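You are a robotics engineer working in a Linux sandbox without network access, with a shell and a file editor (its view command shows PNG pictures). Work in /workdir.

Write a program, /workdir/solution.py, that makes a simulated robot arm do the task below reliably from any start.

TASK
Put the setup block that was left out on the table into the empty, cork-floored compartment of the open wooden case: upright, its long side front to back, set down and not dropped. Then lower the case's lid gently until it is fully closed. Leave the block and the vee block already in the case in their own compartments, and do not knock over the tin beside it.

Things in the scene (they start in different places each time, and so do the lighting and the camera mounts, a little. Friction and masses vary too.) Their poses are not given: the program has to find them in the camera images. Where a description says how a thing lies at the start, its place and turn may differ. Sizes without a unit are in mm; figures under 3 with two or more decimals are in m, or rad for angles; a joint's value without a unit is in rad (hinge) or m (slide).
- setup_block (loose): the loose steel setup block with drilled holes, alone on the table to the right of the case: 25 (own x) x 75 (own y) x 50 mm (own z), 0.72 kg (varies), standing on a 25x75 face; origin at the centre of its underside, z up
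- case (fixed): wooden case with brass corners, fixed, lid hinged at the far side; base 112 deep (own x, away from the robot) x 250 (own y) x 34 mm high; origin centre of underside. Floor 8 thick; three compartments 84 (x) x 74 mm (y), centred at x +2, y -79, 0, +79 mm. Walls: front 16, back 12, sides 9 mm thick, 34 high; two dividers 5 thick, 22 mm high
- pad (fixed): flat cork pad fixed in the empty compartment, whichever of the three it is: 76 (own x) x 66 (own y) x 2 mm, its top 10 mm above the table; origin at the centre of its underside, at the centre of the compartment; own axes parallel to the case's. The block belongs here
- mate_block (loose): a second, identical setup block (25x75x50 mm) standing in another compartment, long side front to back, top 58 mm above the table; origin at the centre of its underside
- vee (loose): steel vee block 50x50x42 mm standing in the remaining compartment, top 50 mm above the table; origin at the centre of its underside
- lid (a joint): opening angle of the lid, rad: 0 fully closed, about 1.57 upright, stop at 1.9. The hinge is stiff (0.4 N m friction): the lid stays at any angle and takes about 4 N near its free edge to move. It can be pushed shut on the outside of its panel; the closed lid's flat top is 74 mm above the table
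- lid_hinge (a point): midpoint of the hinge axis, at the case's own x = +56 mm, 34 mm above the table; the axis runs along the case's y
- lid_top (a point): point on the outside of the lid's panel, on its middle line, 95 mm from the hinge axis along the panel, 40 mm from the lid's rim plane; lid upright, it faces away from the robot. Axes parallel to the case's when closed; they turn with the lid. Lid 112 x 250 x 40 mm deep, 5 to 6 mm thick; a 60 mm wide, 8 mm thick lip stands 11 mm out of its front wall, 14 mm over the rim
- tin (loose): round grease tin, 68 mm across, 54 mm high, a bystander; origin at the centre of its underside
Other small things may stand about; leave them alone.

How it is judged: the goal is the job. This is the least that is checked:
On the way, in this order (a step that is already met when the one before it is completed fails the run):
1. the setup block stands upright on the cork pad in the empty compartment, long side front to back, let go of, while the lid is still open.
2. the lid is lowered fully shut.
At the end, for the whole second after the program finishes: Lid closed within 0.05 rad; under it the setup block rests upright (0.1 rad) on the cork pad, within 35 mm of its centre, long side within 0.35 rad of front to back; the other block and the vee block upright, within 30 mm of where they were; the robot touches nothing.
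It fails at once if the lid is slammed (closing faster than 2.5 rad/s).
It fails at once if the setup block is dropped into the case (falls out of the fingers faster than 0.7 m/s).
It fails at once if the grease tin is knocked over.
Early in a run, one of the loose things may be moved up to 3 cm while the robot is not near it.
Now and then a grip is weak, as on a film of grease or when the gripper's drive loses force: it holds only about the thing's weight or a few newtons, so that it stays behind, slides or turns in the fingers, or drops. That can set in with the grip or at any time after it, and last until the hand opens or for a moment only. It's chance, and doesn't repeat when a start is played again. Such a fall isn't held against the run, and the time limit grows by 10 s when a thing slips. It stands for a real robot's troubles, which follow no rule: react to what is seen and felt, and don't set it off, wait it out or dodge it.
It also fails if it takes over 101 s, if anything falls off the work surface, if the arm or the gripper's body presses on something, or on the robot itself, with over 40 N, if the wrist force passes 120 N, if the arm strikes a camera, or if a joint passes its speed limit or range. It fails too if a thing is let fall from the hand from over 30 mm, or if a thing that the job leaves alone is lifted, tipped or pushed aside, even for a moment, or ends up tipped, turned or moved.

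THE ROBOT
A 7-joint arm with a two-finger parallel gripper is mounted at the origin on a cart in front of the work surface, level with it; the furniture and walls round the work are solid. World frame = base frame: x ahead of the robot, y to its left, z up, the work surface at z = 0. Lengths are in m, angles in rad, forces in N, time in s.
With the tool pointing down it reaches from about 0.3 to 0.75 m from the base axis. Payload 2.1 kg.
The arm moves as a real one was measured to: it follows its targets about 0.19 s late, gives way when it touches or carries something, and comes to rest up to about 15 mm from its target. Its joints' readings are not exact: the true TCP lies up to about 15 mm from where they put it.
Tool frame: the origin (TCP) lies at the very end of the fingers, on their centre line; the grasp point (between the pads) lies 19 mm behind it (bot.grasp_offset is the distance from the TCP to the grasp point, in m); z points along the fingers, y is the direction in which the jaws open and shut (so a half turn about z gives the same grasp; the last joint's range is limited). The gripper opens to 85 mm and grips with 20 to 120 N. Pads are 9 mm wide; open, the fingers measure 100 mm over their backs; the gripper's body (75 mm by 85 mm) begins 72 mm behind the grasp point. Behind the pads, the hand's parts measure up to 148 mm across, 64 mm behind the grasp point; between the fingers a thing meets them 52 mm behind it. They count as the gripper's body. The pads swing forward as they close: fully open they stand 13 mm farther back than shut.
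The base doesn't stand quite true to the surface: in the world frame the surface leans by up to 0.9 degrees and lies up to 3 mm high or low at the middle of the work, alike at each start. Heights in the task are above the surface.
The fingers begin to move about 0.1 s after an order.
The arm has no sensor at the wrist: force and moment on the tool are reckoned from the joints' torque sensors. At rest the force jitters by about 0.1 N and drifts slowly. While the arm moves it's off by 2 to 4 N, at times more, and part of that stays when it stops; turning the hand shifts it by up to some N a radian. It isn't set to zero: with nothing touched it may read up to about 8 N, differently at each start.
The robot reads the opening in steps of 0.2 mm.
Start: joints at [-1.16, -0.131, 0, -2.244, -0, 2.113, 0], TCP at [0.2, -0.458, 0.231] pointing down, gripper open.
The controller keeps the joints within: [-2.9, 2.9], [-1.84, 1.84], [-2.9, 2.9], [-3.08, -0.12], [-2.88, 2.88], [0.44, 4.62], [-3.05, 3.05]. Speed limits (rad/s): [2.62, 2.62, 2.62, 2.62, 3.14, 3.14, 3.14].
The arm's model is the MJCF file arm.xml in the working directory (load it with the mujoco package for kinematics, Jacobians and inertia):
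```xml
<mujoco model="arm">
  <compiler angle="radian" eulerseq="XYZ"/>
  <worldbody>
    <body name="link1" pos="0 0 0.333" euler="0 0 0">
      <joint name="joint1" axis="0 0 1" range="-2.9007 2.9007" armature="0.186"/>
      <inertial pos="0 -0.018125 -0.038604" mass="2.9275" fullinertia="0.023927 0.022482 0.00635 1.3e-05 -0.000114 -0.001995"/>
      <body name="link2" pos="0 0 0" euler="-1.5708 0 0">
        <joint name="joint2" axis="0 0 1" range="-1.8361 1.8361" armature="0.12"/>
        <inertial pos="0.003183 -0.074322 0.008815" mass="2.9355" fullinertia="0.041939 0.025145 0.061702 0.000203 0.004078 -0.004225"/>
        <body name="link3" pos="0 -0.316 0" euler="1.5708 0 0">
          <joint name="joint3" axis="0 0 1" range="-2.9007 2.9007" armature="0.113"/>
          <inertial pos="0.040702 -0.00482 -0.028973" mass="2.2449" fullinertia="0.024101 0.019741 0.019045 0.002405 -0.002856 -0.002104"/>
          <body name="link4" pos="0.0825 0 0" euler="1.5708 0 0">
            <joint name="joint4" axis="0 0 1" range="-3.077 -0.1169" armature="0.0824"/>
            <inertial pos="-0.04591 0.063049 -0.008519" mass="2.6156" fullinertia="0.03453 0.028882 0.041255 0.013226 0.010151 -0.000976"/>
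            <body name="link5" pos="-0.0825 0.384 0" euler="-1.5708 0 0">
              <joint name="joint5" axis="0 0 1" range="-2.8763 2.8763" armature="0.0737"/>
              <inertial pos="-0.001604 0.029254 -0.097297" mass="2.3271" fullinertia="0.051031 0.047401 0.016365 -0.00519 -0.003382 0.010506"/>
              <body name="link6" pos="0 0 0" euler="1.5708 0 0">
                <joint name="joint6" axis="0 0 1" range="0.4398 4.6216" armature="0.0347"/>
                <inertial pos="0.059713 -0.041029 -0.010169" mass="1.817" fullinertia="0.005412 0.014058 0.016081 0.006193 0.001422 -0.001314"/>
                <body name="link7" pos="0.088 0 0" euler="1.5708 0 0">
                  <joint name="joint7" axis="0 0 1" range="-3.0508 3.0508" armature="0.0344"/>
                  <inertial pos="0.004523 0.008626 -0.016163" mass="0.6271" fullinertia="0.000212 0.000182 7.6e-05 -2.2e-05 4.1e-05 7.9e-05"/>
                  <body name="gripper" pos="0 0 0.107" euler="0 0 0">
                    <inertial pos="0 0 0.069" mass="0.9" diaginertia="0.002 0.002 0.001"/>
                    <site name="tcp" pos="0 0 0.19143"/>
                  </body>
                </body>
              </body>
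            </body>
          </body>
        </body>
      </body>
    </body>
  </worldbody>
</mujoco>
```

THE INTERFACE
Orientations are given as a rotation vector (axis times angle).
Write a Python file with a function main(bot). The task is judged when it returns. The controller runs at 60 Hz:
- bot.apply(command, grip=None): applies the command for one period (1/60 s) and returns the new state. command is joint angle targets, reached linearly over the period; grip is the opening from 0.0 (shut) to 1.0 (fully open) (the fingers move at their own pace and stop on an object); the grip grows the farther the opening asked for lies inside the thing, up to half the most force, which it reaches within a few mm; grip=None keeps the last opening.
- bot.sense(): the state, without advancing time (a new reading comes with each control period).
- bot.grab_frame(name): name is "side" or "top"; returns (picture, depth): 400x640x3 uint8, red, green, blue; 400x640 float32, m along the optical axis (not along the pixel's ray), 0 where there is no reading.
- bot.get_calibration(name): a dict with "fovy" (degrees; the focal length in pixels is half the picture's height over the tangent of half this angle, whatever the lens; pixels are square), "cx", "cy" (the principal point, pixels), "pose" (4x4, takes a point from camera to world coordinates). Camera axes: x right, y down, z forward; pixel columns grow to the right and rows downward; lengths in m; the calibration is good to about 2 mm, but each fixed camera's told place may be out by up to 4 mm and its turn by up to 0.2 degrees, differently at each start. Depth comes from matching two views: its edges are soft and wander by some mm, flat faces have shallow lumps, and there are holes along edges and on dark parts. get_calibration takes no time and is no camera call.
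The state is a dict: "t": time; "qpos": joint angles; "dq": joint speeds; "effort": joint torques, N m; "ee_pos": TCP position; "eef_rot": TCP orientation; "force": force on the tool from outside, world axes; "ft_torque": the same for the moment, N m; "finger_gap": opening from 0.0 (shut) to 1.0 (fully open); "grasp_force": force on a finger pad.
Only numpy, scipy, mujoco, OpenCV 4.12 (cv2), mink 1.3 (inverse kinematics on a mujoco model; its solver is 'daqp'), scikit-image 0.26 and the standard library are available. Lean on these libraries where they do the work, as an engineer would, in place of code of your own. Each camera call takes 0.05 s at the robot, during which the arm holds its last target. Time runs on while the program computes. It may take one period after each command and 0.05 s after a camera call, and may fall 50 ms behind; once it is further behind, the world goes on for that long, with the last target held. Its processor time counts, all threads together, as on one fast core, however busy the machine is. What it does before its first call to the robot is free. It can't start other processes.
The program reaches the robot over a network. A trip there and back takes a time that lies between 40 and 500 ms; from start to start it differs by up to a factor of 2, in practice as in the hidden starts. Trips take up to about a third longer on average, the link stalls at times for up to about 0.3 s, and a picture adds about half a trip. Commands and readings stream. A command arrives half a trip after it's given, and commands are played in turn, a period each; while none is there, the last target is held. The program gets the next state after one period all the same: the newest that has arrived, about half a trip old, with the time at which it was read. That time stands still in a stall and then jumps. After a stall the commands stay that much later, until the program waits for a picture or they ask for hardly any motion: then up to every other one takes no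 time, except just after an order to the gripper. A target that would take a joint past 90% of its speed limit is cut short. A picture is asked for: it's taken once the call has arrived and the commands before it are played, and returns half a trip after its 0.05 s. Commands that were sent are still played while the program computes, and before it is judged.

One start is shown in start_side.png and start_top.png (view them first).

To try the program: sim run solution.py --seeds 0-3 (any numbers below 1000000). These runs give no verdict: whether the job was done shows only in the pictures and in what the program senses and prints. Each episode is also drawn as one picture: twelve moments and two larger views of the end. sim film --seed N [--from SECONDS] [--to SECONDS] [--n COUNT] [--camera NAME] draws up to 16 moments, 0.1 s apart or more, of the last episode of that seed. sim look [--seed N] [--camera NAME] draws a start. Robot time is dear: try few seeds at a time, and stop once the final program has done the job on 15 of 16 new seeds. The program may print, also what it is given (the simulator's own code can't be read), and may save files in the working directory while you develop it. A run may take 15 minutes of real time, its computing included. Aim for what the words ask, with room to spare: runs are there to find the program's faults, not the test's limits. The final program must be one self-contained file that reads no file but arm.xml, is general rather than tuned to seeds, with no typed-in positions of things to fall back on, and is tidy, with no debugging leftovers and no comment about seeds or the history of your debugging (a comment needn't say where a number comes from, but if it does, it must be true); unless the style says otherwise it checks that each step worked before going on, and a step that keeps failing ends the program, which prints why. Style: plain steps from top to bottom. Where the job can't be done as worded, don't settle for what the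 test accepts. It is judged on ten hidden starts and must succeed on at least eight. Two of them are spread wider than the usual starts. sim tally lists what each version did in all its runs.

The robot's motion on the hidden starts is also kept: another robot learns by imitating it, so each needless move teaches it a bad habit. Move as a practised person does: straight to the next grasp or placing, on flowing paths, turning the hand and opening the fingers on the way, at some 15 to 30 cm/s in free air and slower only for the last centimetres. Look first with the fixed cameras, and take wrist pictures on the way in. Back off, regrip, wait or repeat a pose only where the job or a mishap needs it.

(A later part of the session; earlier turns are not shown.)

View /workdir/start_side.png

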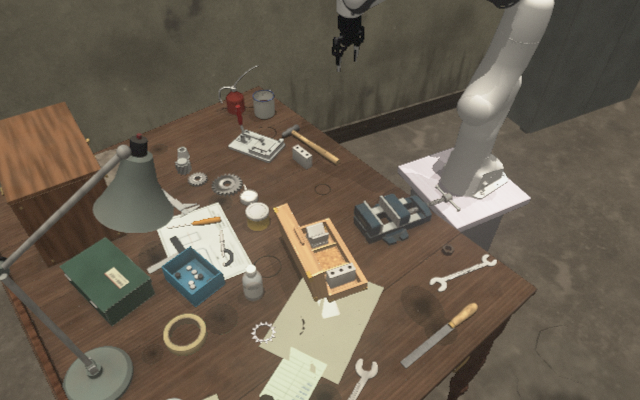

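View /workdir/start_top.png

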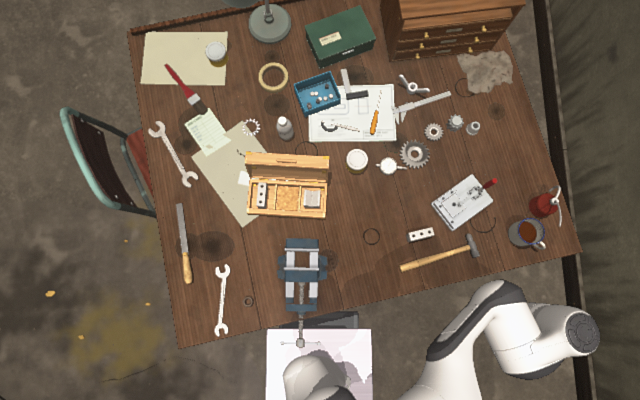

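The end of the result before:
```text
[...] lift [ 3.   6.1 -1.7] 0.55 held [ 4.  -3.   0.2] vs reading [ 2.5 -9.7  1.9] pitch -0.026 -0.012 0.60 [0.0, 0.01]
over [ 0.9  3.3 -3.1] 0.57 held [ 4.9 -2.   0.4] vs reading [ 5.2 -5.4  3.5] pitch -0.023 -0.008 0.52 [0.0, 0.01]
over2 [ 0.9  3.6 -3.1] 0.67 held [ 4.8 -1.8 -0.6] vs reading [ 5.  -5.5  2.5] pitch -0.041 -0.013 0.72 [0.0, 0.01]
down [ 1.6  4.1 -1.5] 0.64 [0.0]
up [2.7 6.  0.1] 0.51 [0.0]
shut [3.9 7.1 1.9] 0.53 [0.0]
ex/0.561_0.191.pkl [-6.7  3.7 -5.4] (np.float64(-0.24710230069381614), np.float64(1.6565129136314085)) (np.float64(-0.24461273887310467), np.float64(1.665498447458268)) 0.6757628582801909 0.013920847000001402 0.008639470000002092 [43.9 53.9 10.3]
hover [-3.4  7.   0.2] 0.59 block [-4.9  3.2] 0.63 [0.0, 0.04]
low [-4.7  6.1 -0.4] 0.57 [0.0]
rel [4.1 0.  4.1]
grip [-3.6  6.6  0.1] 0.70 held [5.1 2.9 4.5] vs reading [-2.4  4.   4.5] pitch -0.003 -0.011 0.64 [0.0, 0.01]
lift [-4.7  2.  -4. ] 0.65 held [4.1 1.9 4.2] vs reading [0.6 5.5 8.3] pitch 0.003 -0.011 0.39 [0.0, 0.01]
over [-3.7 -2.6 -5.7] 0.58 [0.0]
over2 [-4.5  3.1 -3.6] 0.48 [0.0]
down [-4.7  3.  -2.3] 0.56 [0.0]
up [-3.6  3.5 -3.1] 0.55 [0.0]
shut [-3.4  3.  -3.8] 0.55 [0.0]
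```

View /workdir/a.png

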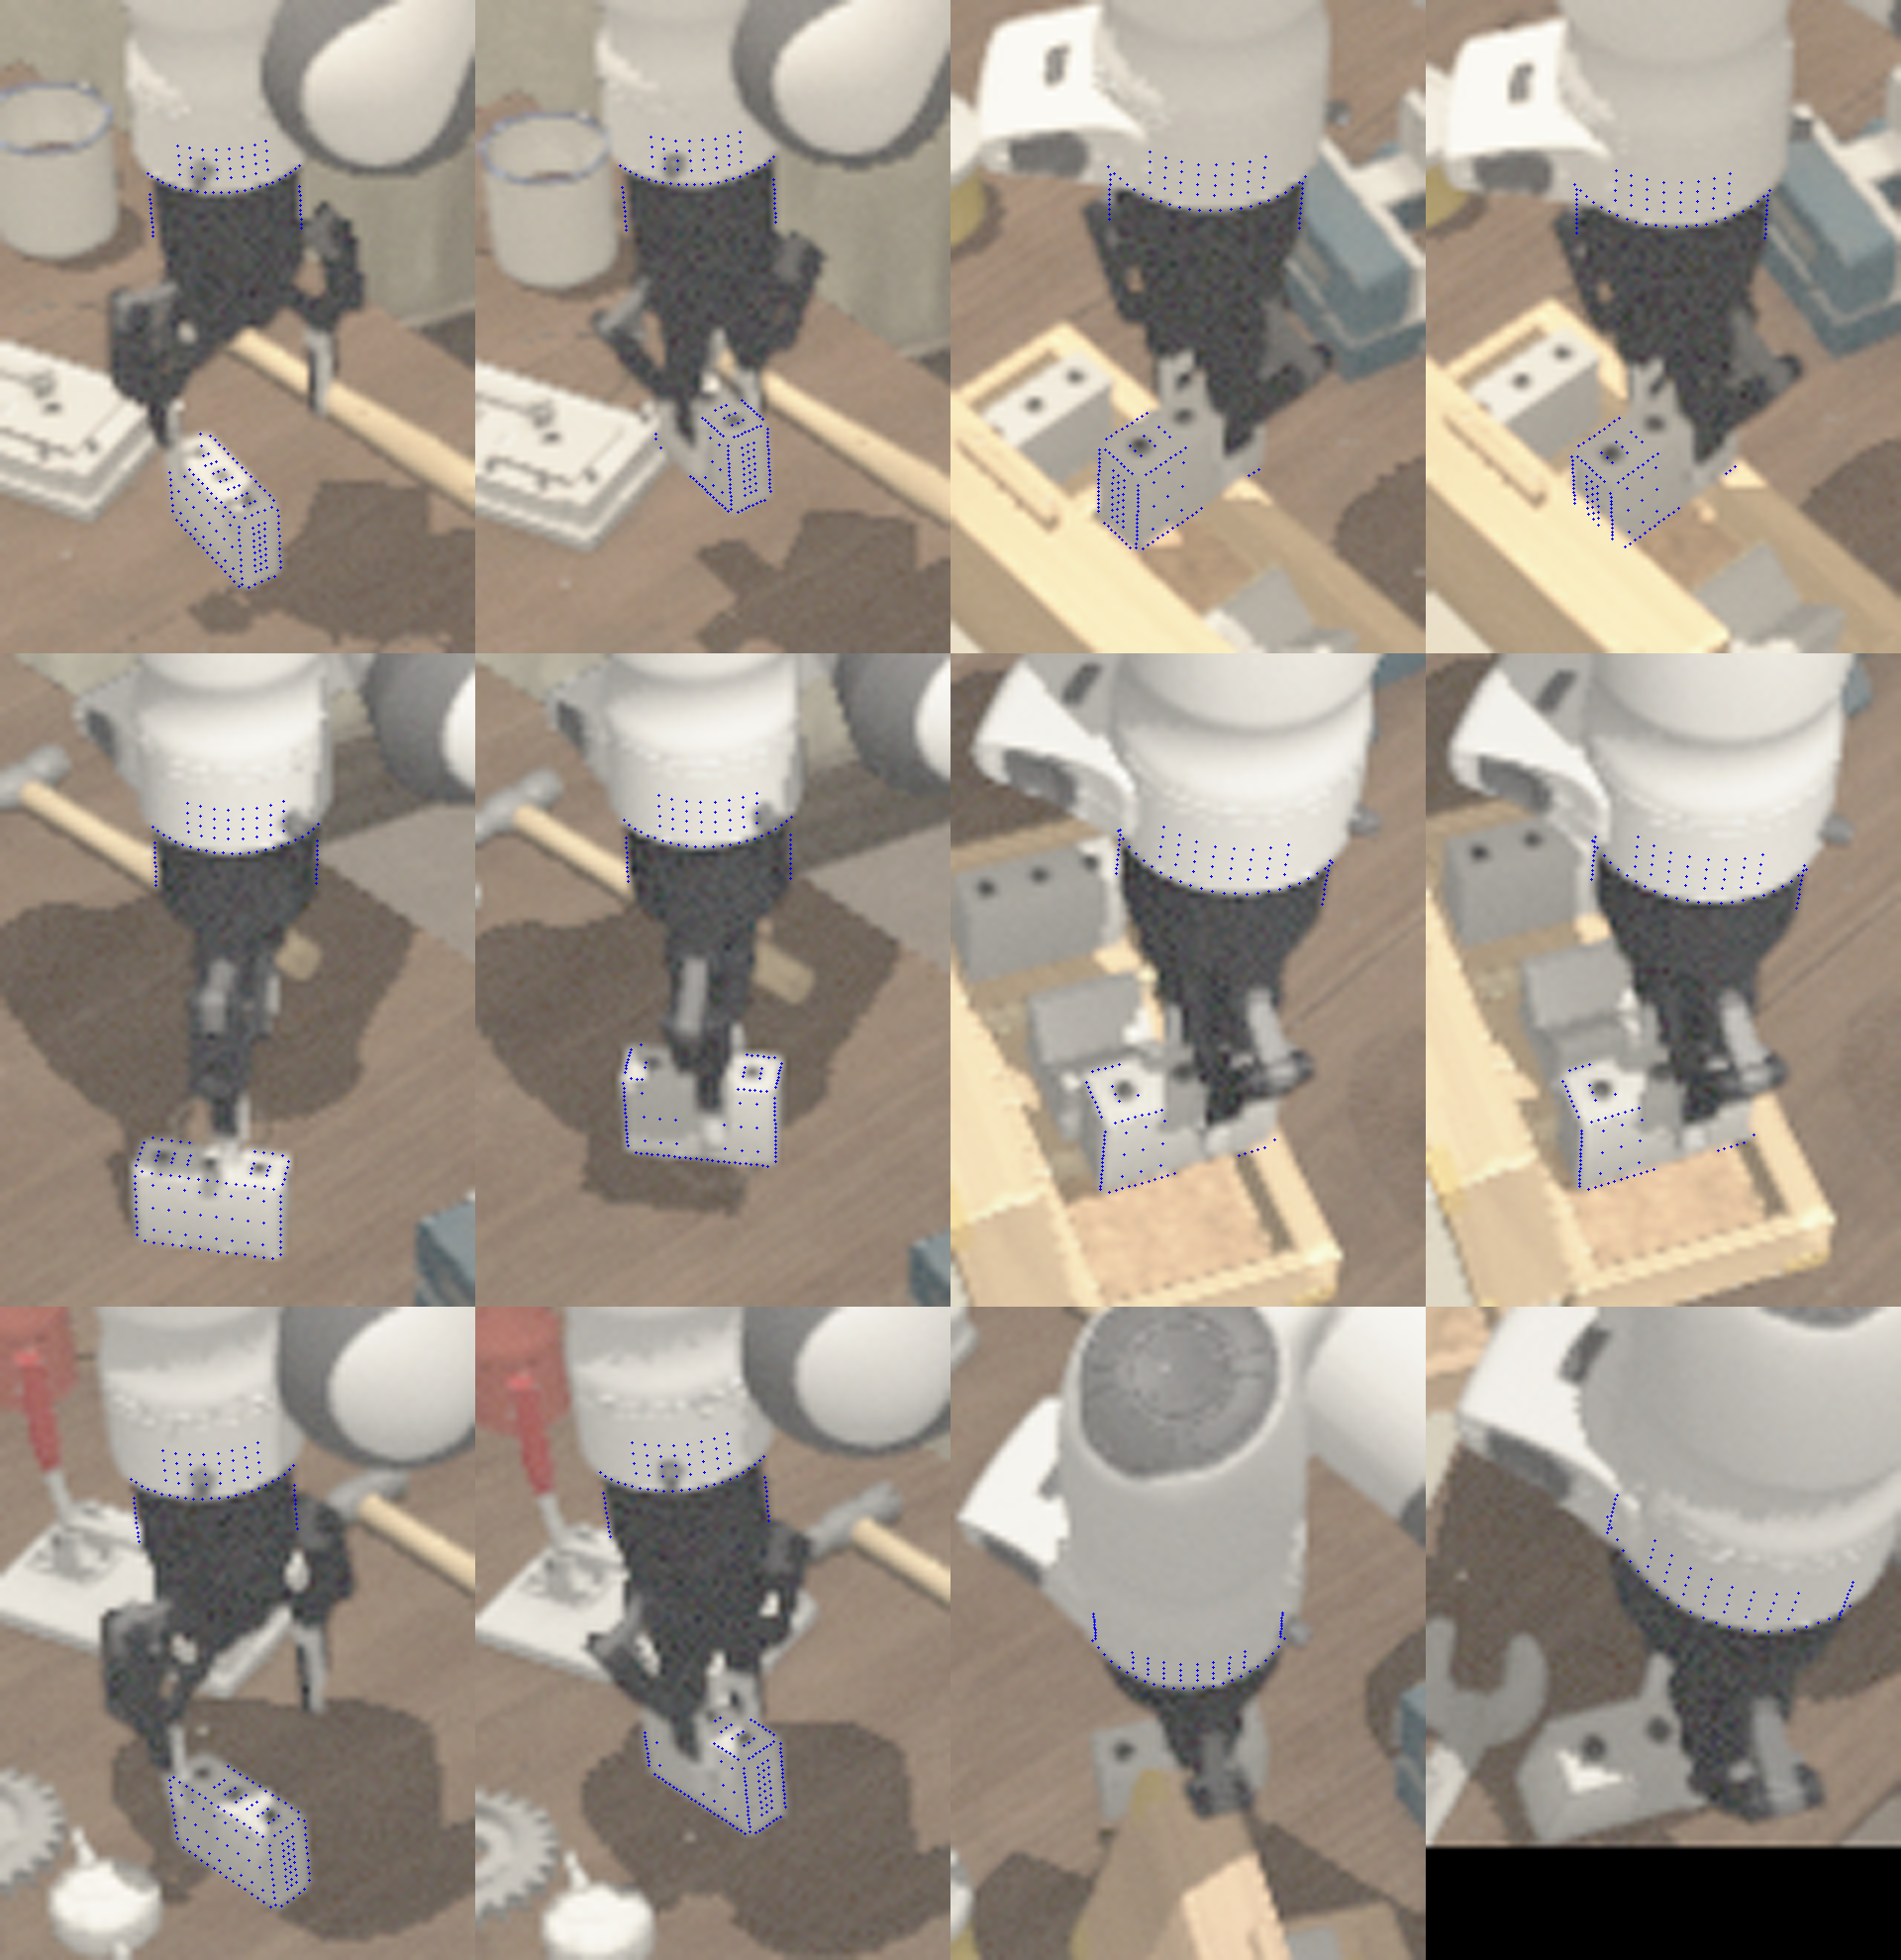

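```bash
cd /workdir; cat >> p_vis.py <<'E'
def find_block(top, attitude, allowed):
    """Best match on the table for the block's top face: score, place and yaw."""
    cell = 0.0025
    size = abs(attitude) @ BLOCK_HALF
    x, y = np.meshgrid(np.arange(0.2, 0.85, cell), np.arange(-0.65, 0.5, cell), indexing="ij")
    level = np.dstack([x, y, top.plane[0] * x + top.plane[1] * y + top.plane[2] + 2 * size[2]])
    pixels = top.project(level)
    match = np.nan_to_num(np.exp(-((sample(top.depth, pixels) - pixels[..., 2]) / 0.014) ** 2), nan=0.3)
    offsets = np.moveaxis(np.mgrid[-22:23, -22:23] * cell, 0, -1)
    banned = ~allowed(level)
    found = []
    for yaw in np.arange(18) * np.pi / 18:
        outside = (abs(offsets @ turn("z", yaw)[:2, :2]) - size[:2]).max(-1)
        face, ring = outside < -0.002, (outside > 0.003) & (outside < 0.014)
        score = cv2.filter2D(match.astype(np.float32), -1, face / face.sum() - ring / ring.sum())
        score[banned] = 0
        best = np.unravel_index(score.argmax(), score.shape)
        found.append((score[best], level[best][:2], yaw))
    return max(found, key=lambda candidate: candidate[0])


E
cat > p_arm.py <<'E'
# ---------------------------------------------------------------- moving the arm

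Leg = namedtuple("Leg", "place axes speed gap load", defaults=(None, None))


def pointing_down(yaw):
    return turn("z", yaw) @ np.diag([1.0, -1.0, -1.0])


class Arm:
    """Follows smooth tool paths, with the arm's lag, friction and sag fed forward."""

    # The arm behaves as joint springs plus a spring at the flange (fitted to recorded motion).
    JOINT_SPRING = np.array([40, 30, 50, 25, 35, 25, 10.0])
    JOINT_DAMPER = np.array([5.0, 6.0, 5.0, 5.5, 3.0, 2.2, 1.1])
    TOOL_SPRING = np.repeat([400.0, 11.0], 3)
    TOOL_DAMPER = np.repeat([30.0, 1.4], 3)
    FRICTION = np.array([0.5, 0.35, 0.35, 0.7, 0.15, 0.5, 0.32])

    def __init__(self, bot):
        self.model = mujoco.MjModel.from_xml_path("arm.xml")
        self.model.opt.gravity[:] = 0
        self.data = mujoco.MjData(self.model)
        self.pose_task = mink.FrameTask("tcp", "site", 1.0, 0.5)
        self.elbow_task = mink.PostureTask(self.model, [0, 0, 0.02, 0, 0, 0, 0])
        self.elbow_task.set_target(np.zeros(7))
        self.limits = [mink.ConfigurationLimit(self.model, min_distance_from_limits=0.15)]
        self.bot = bot
        self.state = bot.sense()
        self.plan = mink.Configuration(self.model, np.array(self.state["qpos"]))
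        self.speeds, self.rubbing = np.zeros(7), np.zeros(7)
        self.offset = np.zeros(3)  # seen place of the hand minus its place by the readings
        self.goal, self.goal_axes = self.tcp, self.axes  # by the readings
        self.trail = deque([self.goal], maxlen=60)
        self.trim = np.zeros(3)
        self.gap_order = FULL_GAP
        self.load_order = self.load = 0.0

    @property
    def tcp(self):
        return self.state["ee_pos"] + self.offset

    @property
    def axes(self):
        return Rotation.from_rotvec(self.state["eef_rot"]).as_matrix()

    @property
    def gap(self):
        return self.state["finger_gap"] * FULL_GAP

    @property
    def hull(self):
        return hand_boxes(self.tcp, self.axes, self.gap)

    def look(self, name, plane=None):
        frame = self.bot.grab_frame(name)
        self.state = self.bot.sense()
        return View(frame, self.bot.get_calibration(name), plane)

    def step(self, goal, axes, steer):
        """One control period. With `steer`, sideways drift from the path is trimmed away."""
        self.goal, self.goal_axes = goal, axes
        self.trail.append(goal)
        if steer:
            misses = np.array(self.trail) - self.state["ee_pos"]
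            miss = misses[np.linalg.norm(misses, axis=1).argmin()]
            self.trim = np.clip(self.trim + 1.0 * DT * miss, -0.01, 0.01)
        self.pose_task.set_target(mink.SE3.from_rotation_and_translation(
            mink.SO3.from_matrix(axes), goal + self.trim))
        before = self.plan.q
        for _ in range(2):
            self.plan.integrate_inplace(mink.solve_ik(
                self.plan, [self.pose_task, self.elbow_task], 1.0, "daqp", 1e-5, limits=self.limits), 1.0)
        speeds = (self.plan.q - before) / DT
        self.data.qpos, self.data.qvel, self.data.qacc = self.plan.q, speeds, (speeds - self.speeds) / DT
        self.speeds = speeds
        mujoco.mj_inverse(self.model, self.data)
        flange, tip = np.zeros((6, 7)), np.zeros((3, 7))
        mujoco.mj_jacBody(self.model, self.data, flange[:3], flange[3:], self.model.body("gripper").id)
        mujoco.mj_jacSite(self.model, self.data, tip, None, self.model.site("tcp").id)
        self.rubbing += 0.3 * (np.tanh(speeds / 0.01) - self.rubbing)
        self.load += np.clip(self.load_order - self.load, -30 * DT, 30 * DT)
        torque = (0.8 * self.data.qfrc_inverse + self.JOINT_DAMPER * speeds
                  + flange.T @ (self.TOOL_DAMPER * (flange @ speeds))
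                  + self.FRICTION * self.rubbing + tip[2] * self.load)
        stiffness = np.diag(self.JOINT_SPRING) + flange.T @ (self.TOOL_SPRING[:, None] * flange)
        self.state = self.bot.apply(self.plan.q + np.linalg.solve(stiffness, torque),
                                    self.gap_order / FULL_GAP)

    def move(self, legs, stop=lambda: False, steer=True, blend=0.5):
        """Flow through the legs without halting. Returns False if `stop` cut the move short.

        A leg's finger gap and carried load take effect as the leg begins.
        """
        places = np.array([self.goal] + [leg.place - self.offset for leg in legs])
        turns = Rotation.from_matrix([np.eye(3)] + [leg.axes @ self.goal_axes.T for leg in legs]).as_rotvec()
        lengths, angles = (np.linalg.norm(np.diff(a, axis=0), axis=1) for a in (places, turns))
        times = np.r_[0, np.cumsum(np.maximum(lengths / [leg.speed for leg in legs], angles / 1.2) + 1e-4)]
        clock = np.arange(-blend / 2, times[-1] + blend / 2 + DT, DT)
        window = np.hanning(2 * round(blend / 2 / DT) + 1)
        path = ndimage.convolve1d([np.interp(clock, times, column) for column in np.c_[places, turns].T],
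                                  window / window.sum(), mode="nearest").T
        attitudes = Rotation.from_rotvec(path[:, 3:]).as_matrix() @ self.goal_axes
        current = np.searchsorted(times[1:-1], clock)
        for i in range(len(path)):
            for leg in legs[current[max(i - 1, 0)]:current[i] + 1]:
                self.gap_order = self.gap_order if leg.gap is None else leg.gap
                self.load_order = self.load_order if leg.load is None else leg.load
            self.step(path[i, :3], attitudes[i], steer)
            if stop():
                self.brake(path[i:], attitudes[i:])
                return False
        return True

    def brake(self, path, attitudes, periods=12):
        """Slow to a halt along the rest of a path."""
        index = np.minimum(np.cumsum(np.linspace(1, 0, periods + 1)[1:]), len(path) - 1)
        for at in index:
            low, high, share = int(at), min(int(at) + 1, len(path) - 1), at % 1
            axes = Rotation.from_matrix(attitudes[[low, high]]).mean([1 - share, share]).as_matrix()
            self.step(path[low, :3] * (1 - share) + path[high, :3] * share, axes, False)

    def hold(self, until, timeout):
        """Keep the pose until the condition holds; False if it has not within the timeout."""
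        for _ in range(round(timeout / DT)):
            if until():
                return True
            self.step(self.goal, self.goal_axes, False)
        return until()


E
cat > p_task.py <<'E'
# ---------------------------------------------------------------- the steps of the job

FAST, NEAR, SLOW = 0.27, 0.13, 0.05  # m/s
GRIP_HEIGHT = 0.017
CARRY_HEIGHT = 0.100

def main(bot):
    arm = Arm(bot)
    top = arm.look("top")
    side = arm.look("side")
    c0 = find_case(top)
    case, support = fit_case(side, [*c0.origin[:2], c0.yaw, c0.lid], [0.018, 0.018, 0, 0])
    slot = SLOTS[np.argmin(compartment_heights(top, c0))]
    at = lambda *p: case.origin + case.axes @ np.array(p, float).ravel()
    score, xy, yaw = find_block(top, np.eye(3), lambda p: (p - c0.origin) @ c0.axes[:, 1] < -0.135)
    block, _ = fit_resting_block(top, xy, yaw, np.eye(3), [0.003, 0.003, 0.1], [])
    xy = block.centre[:2] + (case.origin - c0.origin)[:2]
    yaw = np.arctan2(block.axes[1, 0], block.axes[0, 0])
    mid = (case.yaw - 1.16) / 2
    yaw = (yaw - mid + np.pi / 2) % np.pi + mid - np.pi / 2
    print('case', case.origin, case[2:], support, slot, 'block', xy, yaw, score)
    arm.move([Leg(side.above(xy, 0.09), pointing_down(yaw), FAST, 0.05)])
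    view = arm.look("side", side.plane)
    arm.offset, support = find_hand(view, arm.state["ee_pos"], arm.axes)
    block, s2 = fit_resting_block(view, xy, yaw, np.eye(3), [0.04, 0.04, 0.2], arm.hull + case_boxes(case))
    print('hand', arm.offset, support, 'block moved', block.centre[:2] - xy, s2, 'err', arm.state['ee_pos'] - arm.goal)
    yaw = np.arctan2(block.axes[1, 0], block.axes[0, 0]); yaw = (yaw - mid + np.pi / 2 + .0) % np.pi + mid - np.pi / 2
    axes = pointing_down(yaw); xy = block.centre[:2]
    arm.move([Leg(side.above(xy, 0.065), axes, NEAR), Leg(side.above(xy, GRIP_HEIGHT), axes, NEAR)], blend=.4)
    arm.gap_order = 0
    arm.hold(lambda: arm.state["grasp_force"] > 40, 1.5)
    print('grip', arm.gap, arm.state["grasp_force"], 'err', arm.state['ee_pos'] - arm.goal)
    rel = (block.centre - arm.tcp) @ arm.axes * [1, 0, 1]
    level = pointing_down(case.yaw)
    start = (block.centre - case.origin) @ case.axes
    legs = [Leg(side.above(xy, 0.06), axes, 0.2, load=BLOCK_WEIGHT)]
    hover = at(-0.002, slot[1], CARRY_HEIGHT)
    gate = at(min(-0.015, start[0] * (-.17 - slot[1]) / (start[1] - slot[1])), -0.17, CARRY_HEIGHT + .005)
    first = side.above(xy + (gate[:2] - xy) * 0.03 / np.linalg.norm(gate[:2] - xy), CARRY_HEIGHT + .005)
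    part = Rotation.from_matrix([axes, level]).mean([.25, .75]).as_matrix()
    legs += [Leg(first, axes, FAST), Leg(gate, part, FAST), Leg(hover, level, FAST)]
    if not arm.move(legs, stop=lambda: arm.gap < 0.018):
        print('LOST', arm.state['t']); arm.hold(lambda: False, 1); arm.look('side'); return
    view = arm.look("side", side.plane)
    exp = Box(arm.tcp + arm.axes @ rel, arm.axes @ np.diag([1., -1, -1]), BLOCK_HALF)
    off, support = find_hand(view, arm.state["ee_pos"], arm.axes)
    held, s2 = find_held_block(view, exp, hand_boxes(arm.state['ee_pos'] + off, arm.axes, arm.gap) + case_boxes(case))
    print('hand', off, support, 'held-exp', held.centre - exp.centre, s2, 'pitch', held.axes[2, 0], 'err', arm.state['ee_pos'] - arm.goal)
    ray = held.centre - view.eye
    centre = held.centre - 0.5 * ray / ray[2] * (held.centre - exp.centre)[2]
    hang = arm.tcp - centre + UP * 0.025
    f0 = arm.state['force'][2]
    bottom = lambda: ((arm.tcp - hang - case.origin) @ case.axes)
    arm.move([Leg(at(*slot[:2], 0.062) + hang, level, 0.08), Leg(at(*slot[:2], 0.042) + hang, level, 0.08), Leg(at(*slot[:2], 0.007) + hang, level, SLOW)], blend=.4)
    ok = arm.hold(lambda: bottom()[2] < 0.02, 0.8)
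    arm.load_order = 0
    arm.hold(lambda: arm.state['force'][2] > f0 + 4, .8)
    print('set', ok, bottom() - slot, arm.state['force'][2] - f0, arm.gap)
    arm.gap_order = 0.04
    arm.hold(lambda: arm.gap > 0.03, 1.)
    arm.offset = off
    here = (arm.goal + arm.offset - case.origin) @ case.axes
    y = np.clip(slot[1], -.05, .05)
    def panel(a, r=0.088): return HINGE + turn('y', a) @ [-r, y, 0.04] + [0.0045, 0, 0]
    back = panel(case.lid, 0.112)[0] + 0.02
    legs = [Leg(at(*here[:2], 0.075), level, 0.2), Leg(at(here[0], here[1], 0.15), level, FAST, gap=0.), Leg(at(0.04, y, 0.185), level, FAST),
            Leg(at(back, y, 0.18), level, FAST), Leg(at(back, y, panel(case.lid)[2] + .004), level, 0.18)]
    legs += [Leg(at(panel(a)), level, 0.10) for a in np.linspace(case.lid - .05, 0, 16)]
    legs += [Leg(at(panel(0) - UP * 0.018), level, SLOW)]
    arm.move(legs, steer=False)
    arm.hold(lambda: False, .4)
    print('lid', (arm.tcp - case.origin) @ case.axes, arm.state['force'])
    arm.move([Leg(at(panel(0) + UP * 0.09), level, .2)], steer=False)
    view = arm.look("side", side.plane)
    c, s = fit_case(view, [*case.origin[:2], case.yaw, 0], [0, 0, 0, .3], arm.hull)
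    print('end', c.lid, s)
E
cat > p_dev.py <<'E'

_main = main
def main(bot):
    import pickle, time
    np.set_printoptions(precision=4, suppress=True, linewidth=200)
    log, pics = [], []
    arms = []
    init = Arm.__init__
    def hook(self, b): arms.append(self); init(self, b)
    Arm.__init__ = hook
    class Rec:
        def __getattr__(s, n): return getattr(bot, n)
        def apply(s, c, g=None):
            st = bot.apply(c, g); a = arms[0]; log.append((c, a.goal, a.plan.q, g, st, a.trim, a.offset, a.load)); return st
        def grab_frame(s, n):
            f = bot.grab_frame(n); pics.append((n, f, bot.sense(), len(log))); return f
    try: _main(Rec())
    finally:
        name = f"log/{abs(pics[0][2]['force'][0])*1e5:.0f}.pkl"; print(name)
        pickle.dump(dict(log=log, pics=pics, cal={n: bot.get_calibration(n) for n in ('top', 'side')}), open(name, 'wb'))
E
mkdir -p log; cat > mk.sh <<'E'
cat p_head.py p_vis.py p_arm.py p_task.py > solution.py; cat solution.py p_dev.py > dev.py
E
sh mk.sh; sim run dev.py --seeds 0-2
```

```text
seed 0: ran (19.47 s, 0.89 s of it while the program computed)
  peaks (forces smoothed over 0.04 s; joint_speed as a share of its limit): {'wrist_N': 16.72, 'joint_speed': 0.42}
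  printed:
    case [ 0.5527  0.1949 -0.007 ] (np.float64(-0.24445252354046698), np.float64(1.6679645861466943)) 0.6734533385902541 [0.002 0.079 0.01 ] block [ 0.5793 -0.23  ] -1.2182459554805813 0.82598656
    hand [-0.0039  0.0064 -0.0004] 0.6627383809256443 block moved [ 0.0021 -0.0007] 0.572242015829481 err [-0.0004 -0.0003 -0.0011]
    grip 0.0236248243559719 58.42179715633392 err [0.0003 0.0011 0.0003]
    hand [-0.0048  0.0037  0.0004] 0.6599398481256196 held-exp [-0.0013 -0.0026  0.002 ] 0.4585933399239939 pitch -0.005466953252282611 err [-0.0024 -0.004   0.0007]
    set True [ 0.0006 -0.0037  0.0012] 30.704723791942556 0.0234536299765808
    lid [-0.0144  0.0509  0.085 ] [-5.6839 -3.5982 13.9315]
    end -0.0002508792205366721 0.5311140704716992
    log/141416.pkl
seed 1: ran (19.32 s, 1.32 s of it while the program computed)
  peaks (forces smoothed over 0.04 s; joint_speed as a share of its limit): {'wrist_N': 17.78, 'joint_speed': 0.47}
  printed:
    case [0.5634 0.1584 0.004 ] (np.float64(0.22094231788134272), np.float64(1.68505570572576)) 0.6065569632550581 [0.002 0.    0.01 ] block [ 0.4822 -0.3052] -1.4567562085368337 0.7483741
    hand [0.0012 0.0081 0.0088] 0.6892155470411754 block moved [-0.002   0.0027] 0.5321634392695178 err [-0.0017 -0.0006 -0.0002]
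    grip 0.023282435597189694 59.139738763842615 err [ 0.001  -0.0006  0.0015]
    hand [-0.0006  0.0046  0.0092] 0.5399705636612135 held-exp [-0.0022 -0.0014 -0.0004] 0.34120975844455187 pitch -0.010605573086151874 err [-0.0023 -0.0001  0.0015]
    set True [-0.0004 -0.      0.0008] 9.77819388929237 0.023282435597189694
    lid [-0.0159 -0.0006  0.0824] [-1.0338  3.341  16.9497]
    end -0.01411368732743151 0.5315914763895337
    log/30412.pkl
seed 2: ran (19.08 s, 1.07 s of it while the program computed)
  peaks (forces smoothed over 0.04 s; joint_speed as a share of its limit): {'wrist_N': 15.28, 'joint_speed': 0.43}
  printed:
    case [ 0.5377  0.2389 -0.0058] (np.float64(-0.2053411897593258), np.float64(1.7583200301698938)) 0.567971359035369 [0.002 0.079 0.01 ] block [ 0.4669 -0.1073] -0.6893540441738929 0.7273089
    hand [ 0.0012  0.0015 -0.0043] 0.6855773936611952 block moved [0.0154 0.0108] 0.4652630007712773 err [-0.0011  0.0005 -0.0001]
    grip 0.023282435597189694 60.32146565756648 err [-0.0001 -0.0021  0.001 ]
    hand [ 0.0002  0.0027 -0.0037] 0.6967839733374767 held-exp [ 0.0023  0.0017 -0.0015] 0.6904125193821252 pitch -0.0077190888893063705 err [-0.0005  0.0007 -0.0004]
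    set True [ 0.0008  0.0002 -0.0009] 10.616103857853702 0.023282435597189694
    lid [-0.0184  0.0515  0.0797] [-0.779  -0.8121 15.2646]
    end -0.006351759013621876 0.6369781047080227
    log/21354.pkl
seed 0 drawn, picture: /workdir/pics/film_14_0.png
seed 1 drawn, picture: /workdir/pics/film_14_1.png
seed 2 drawn, picture: /workdir/pics/film_14_2.png
3 run
```

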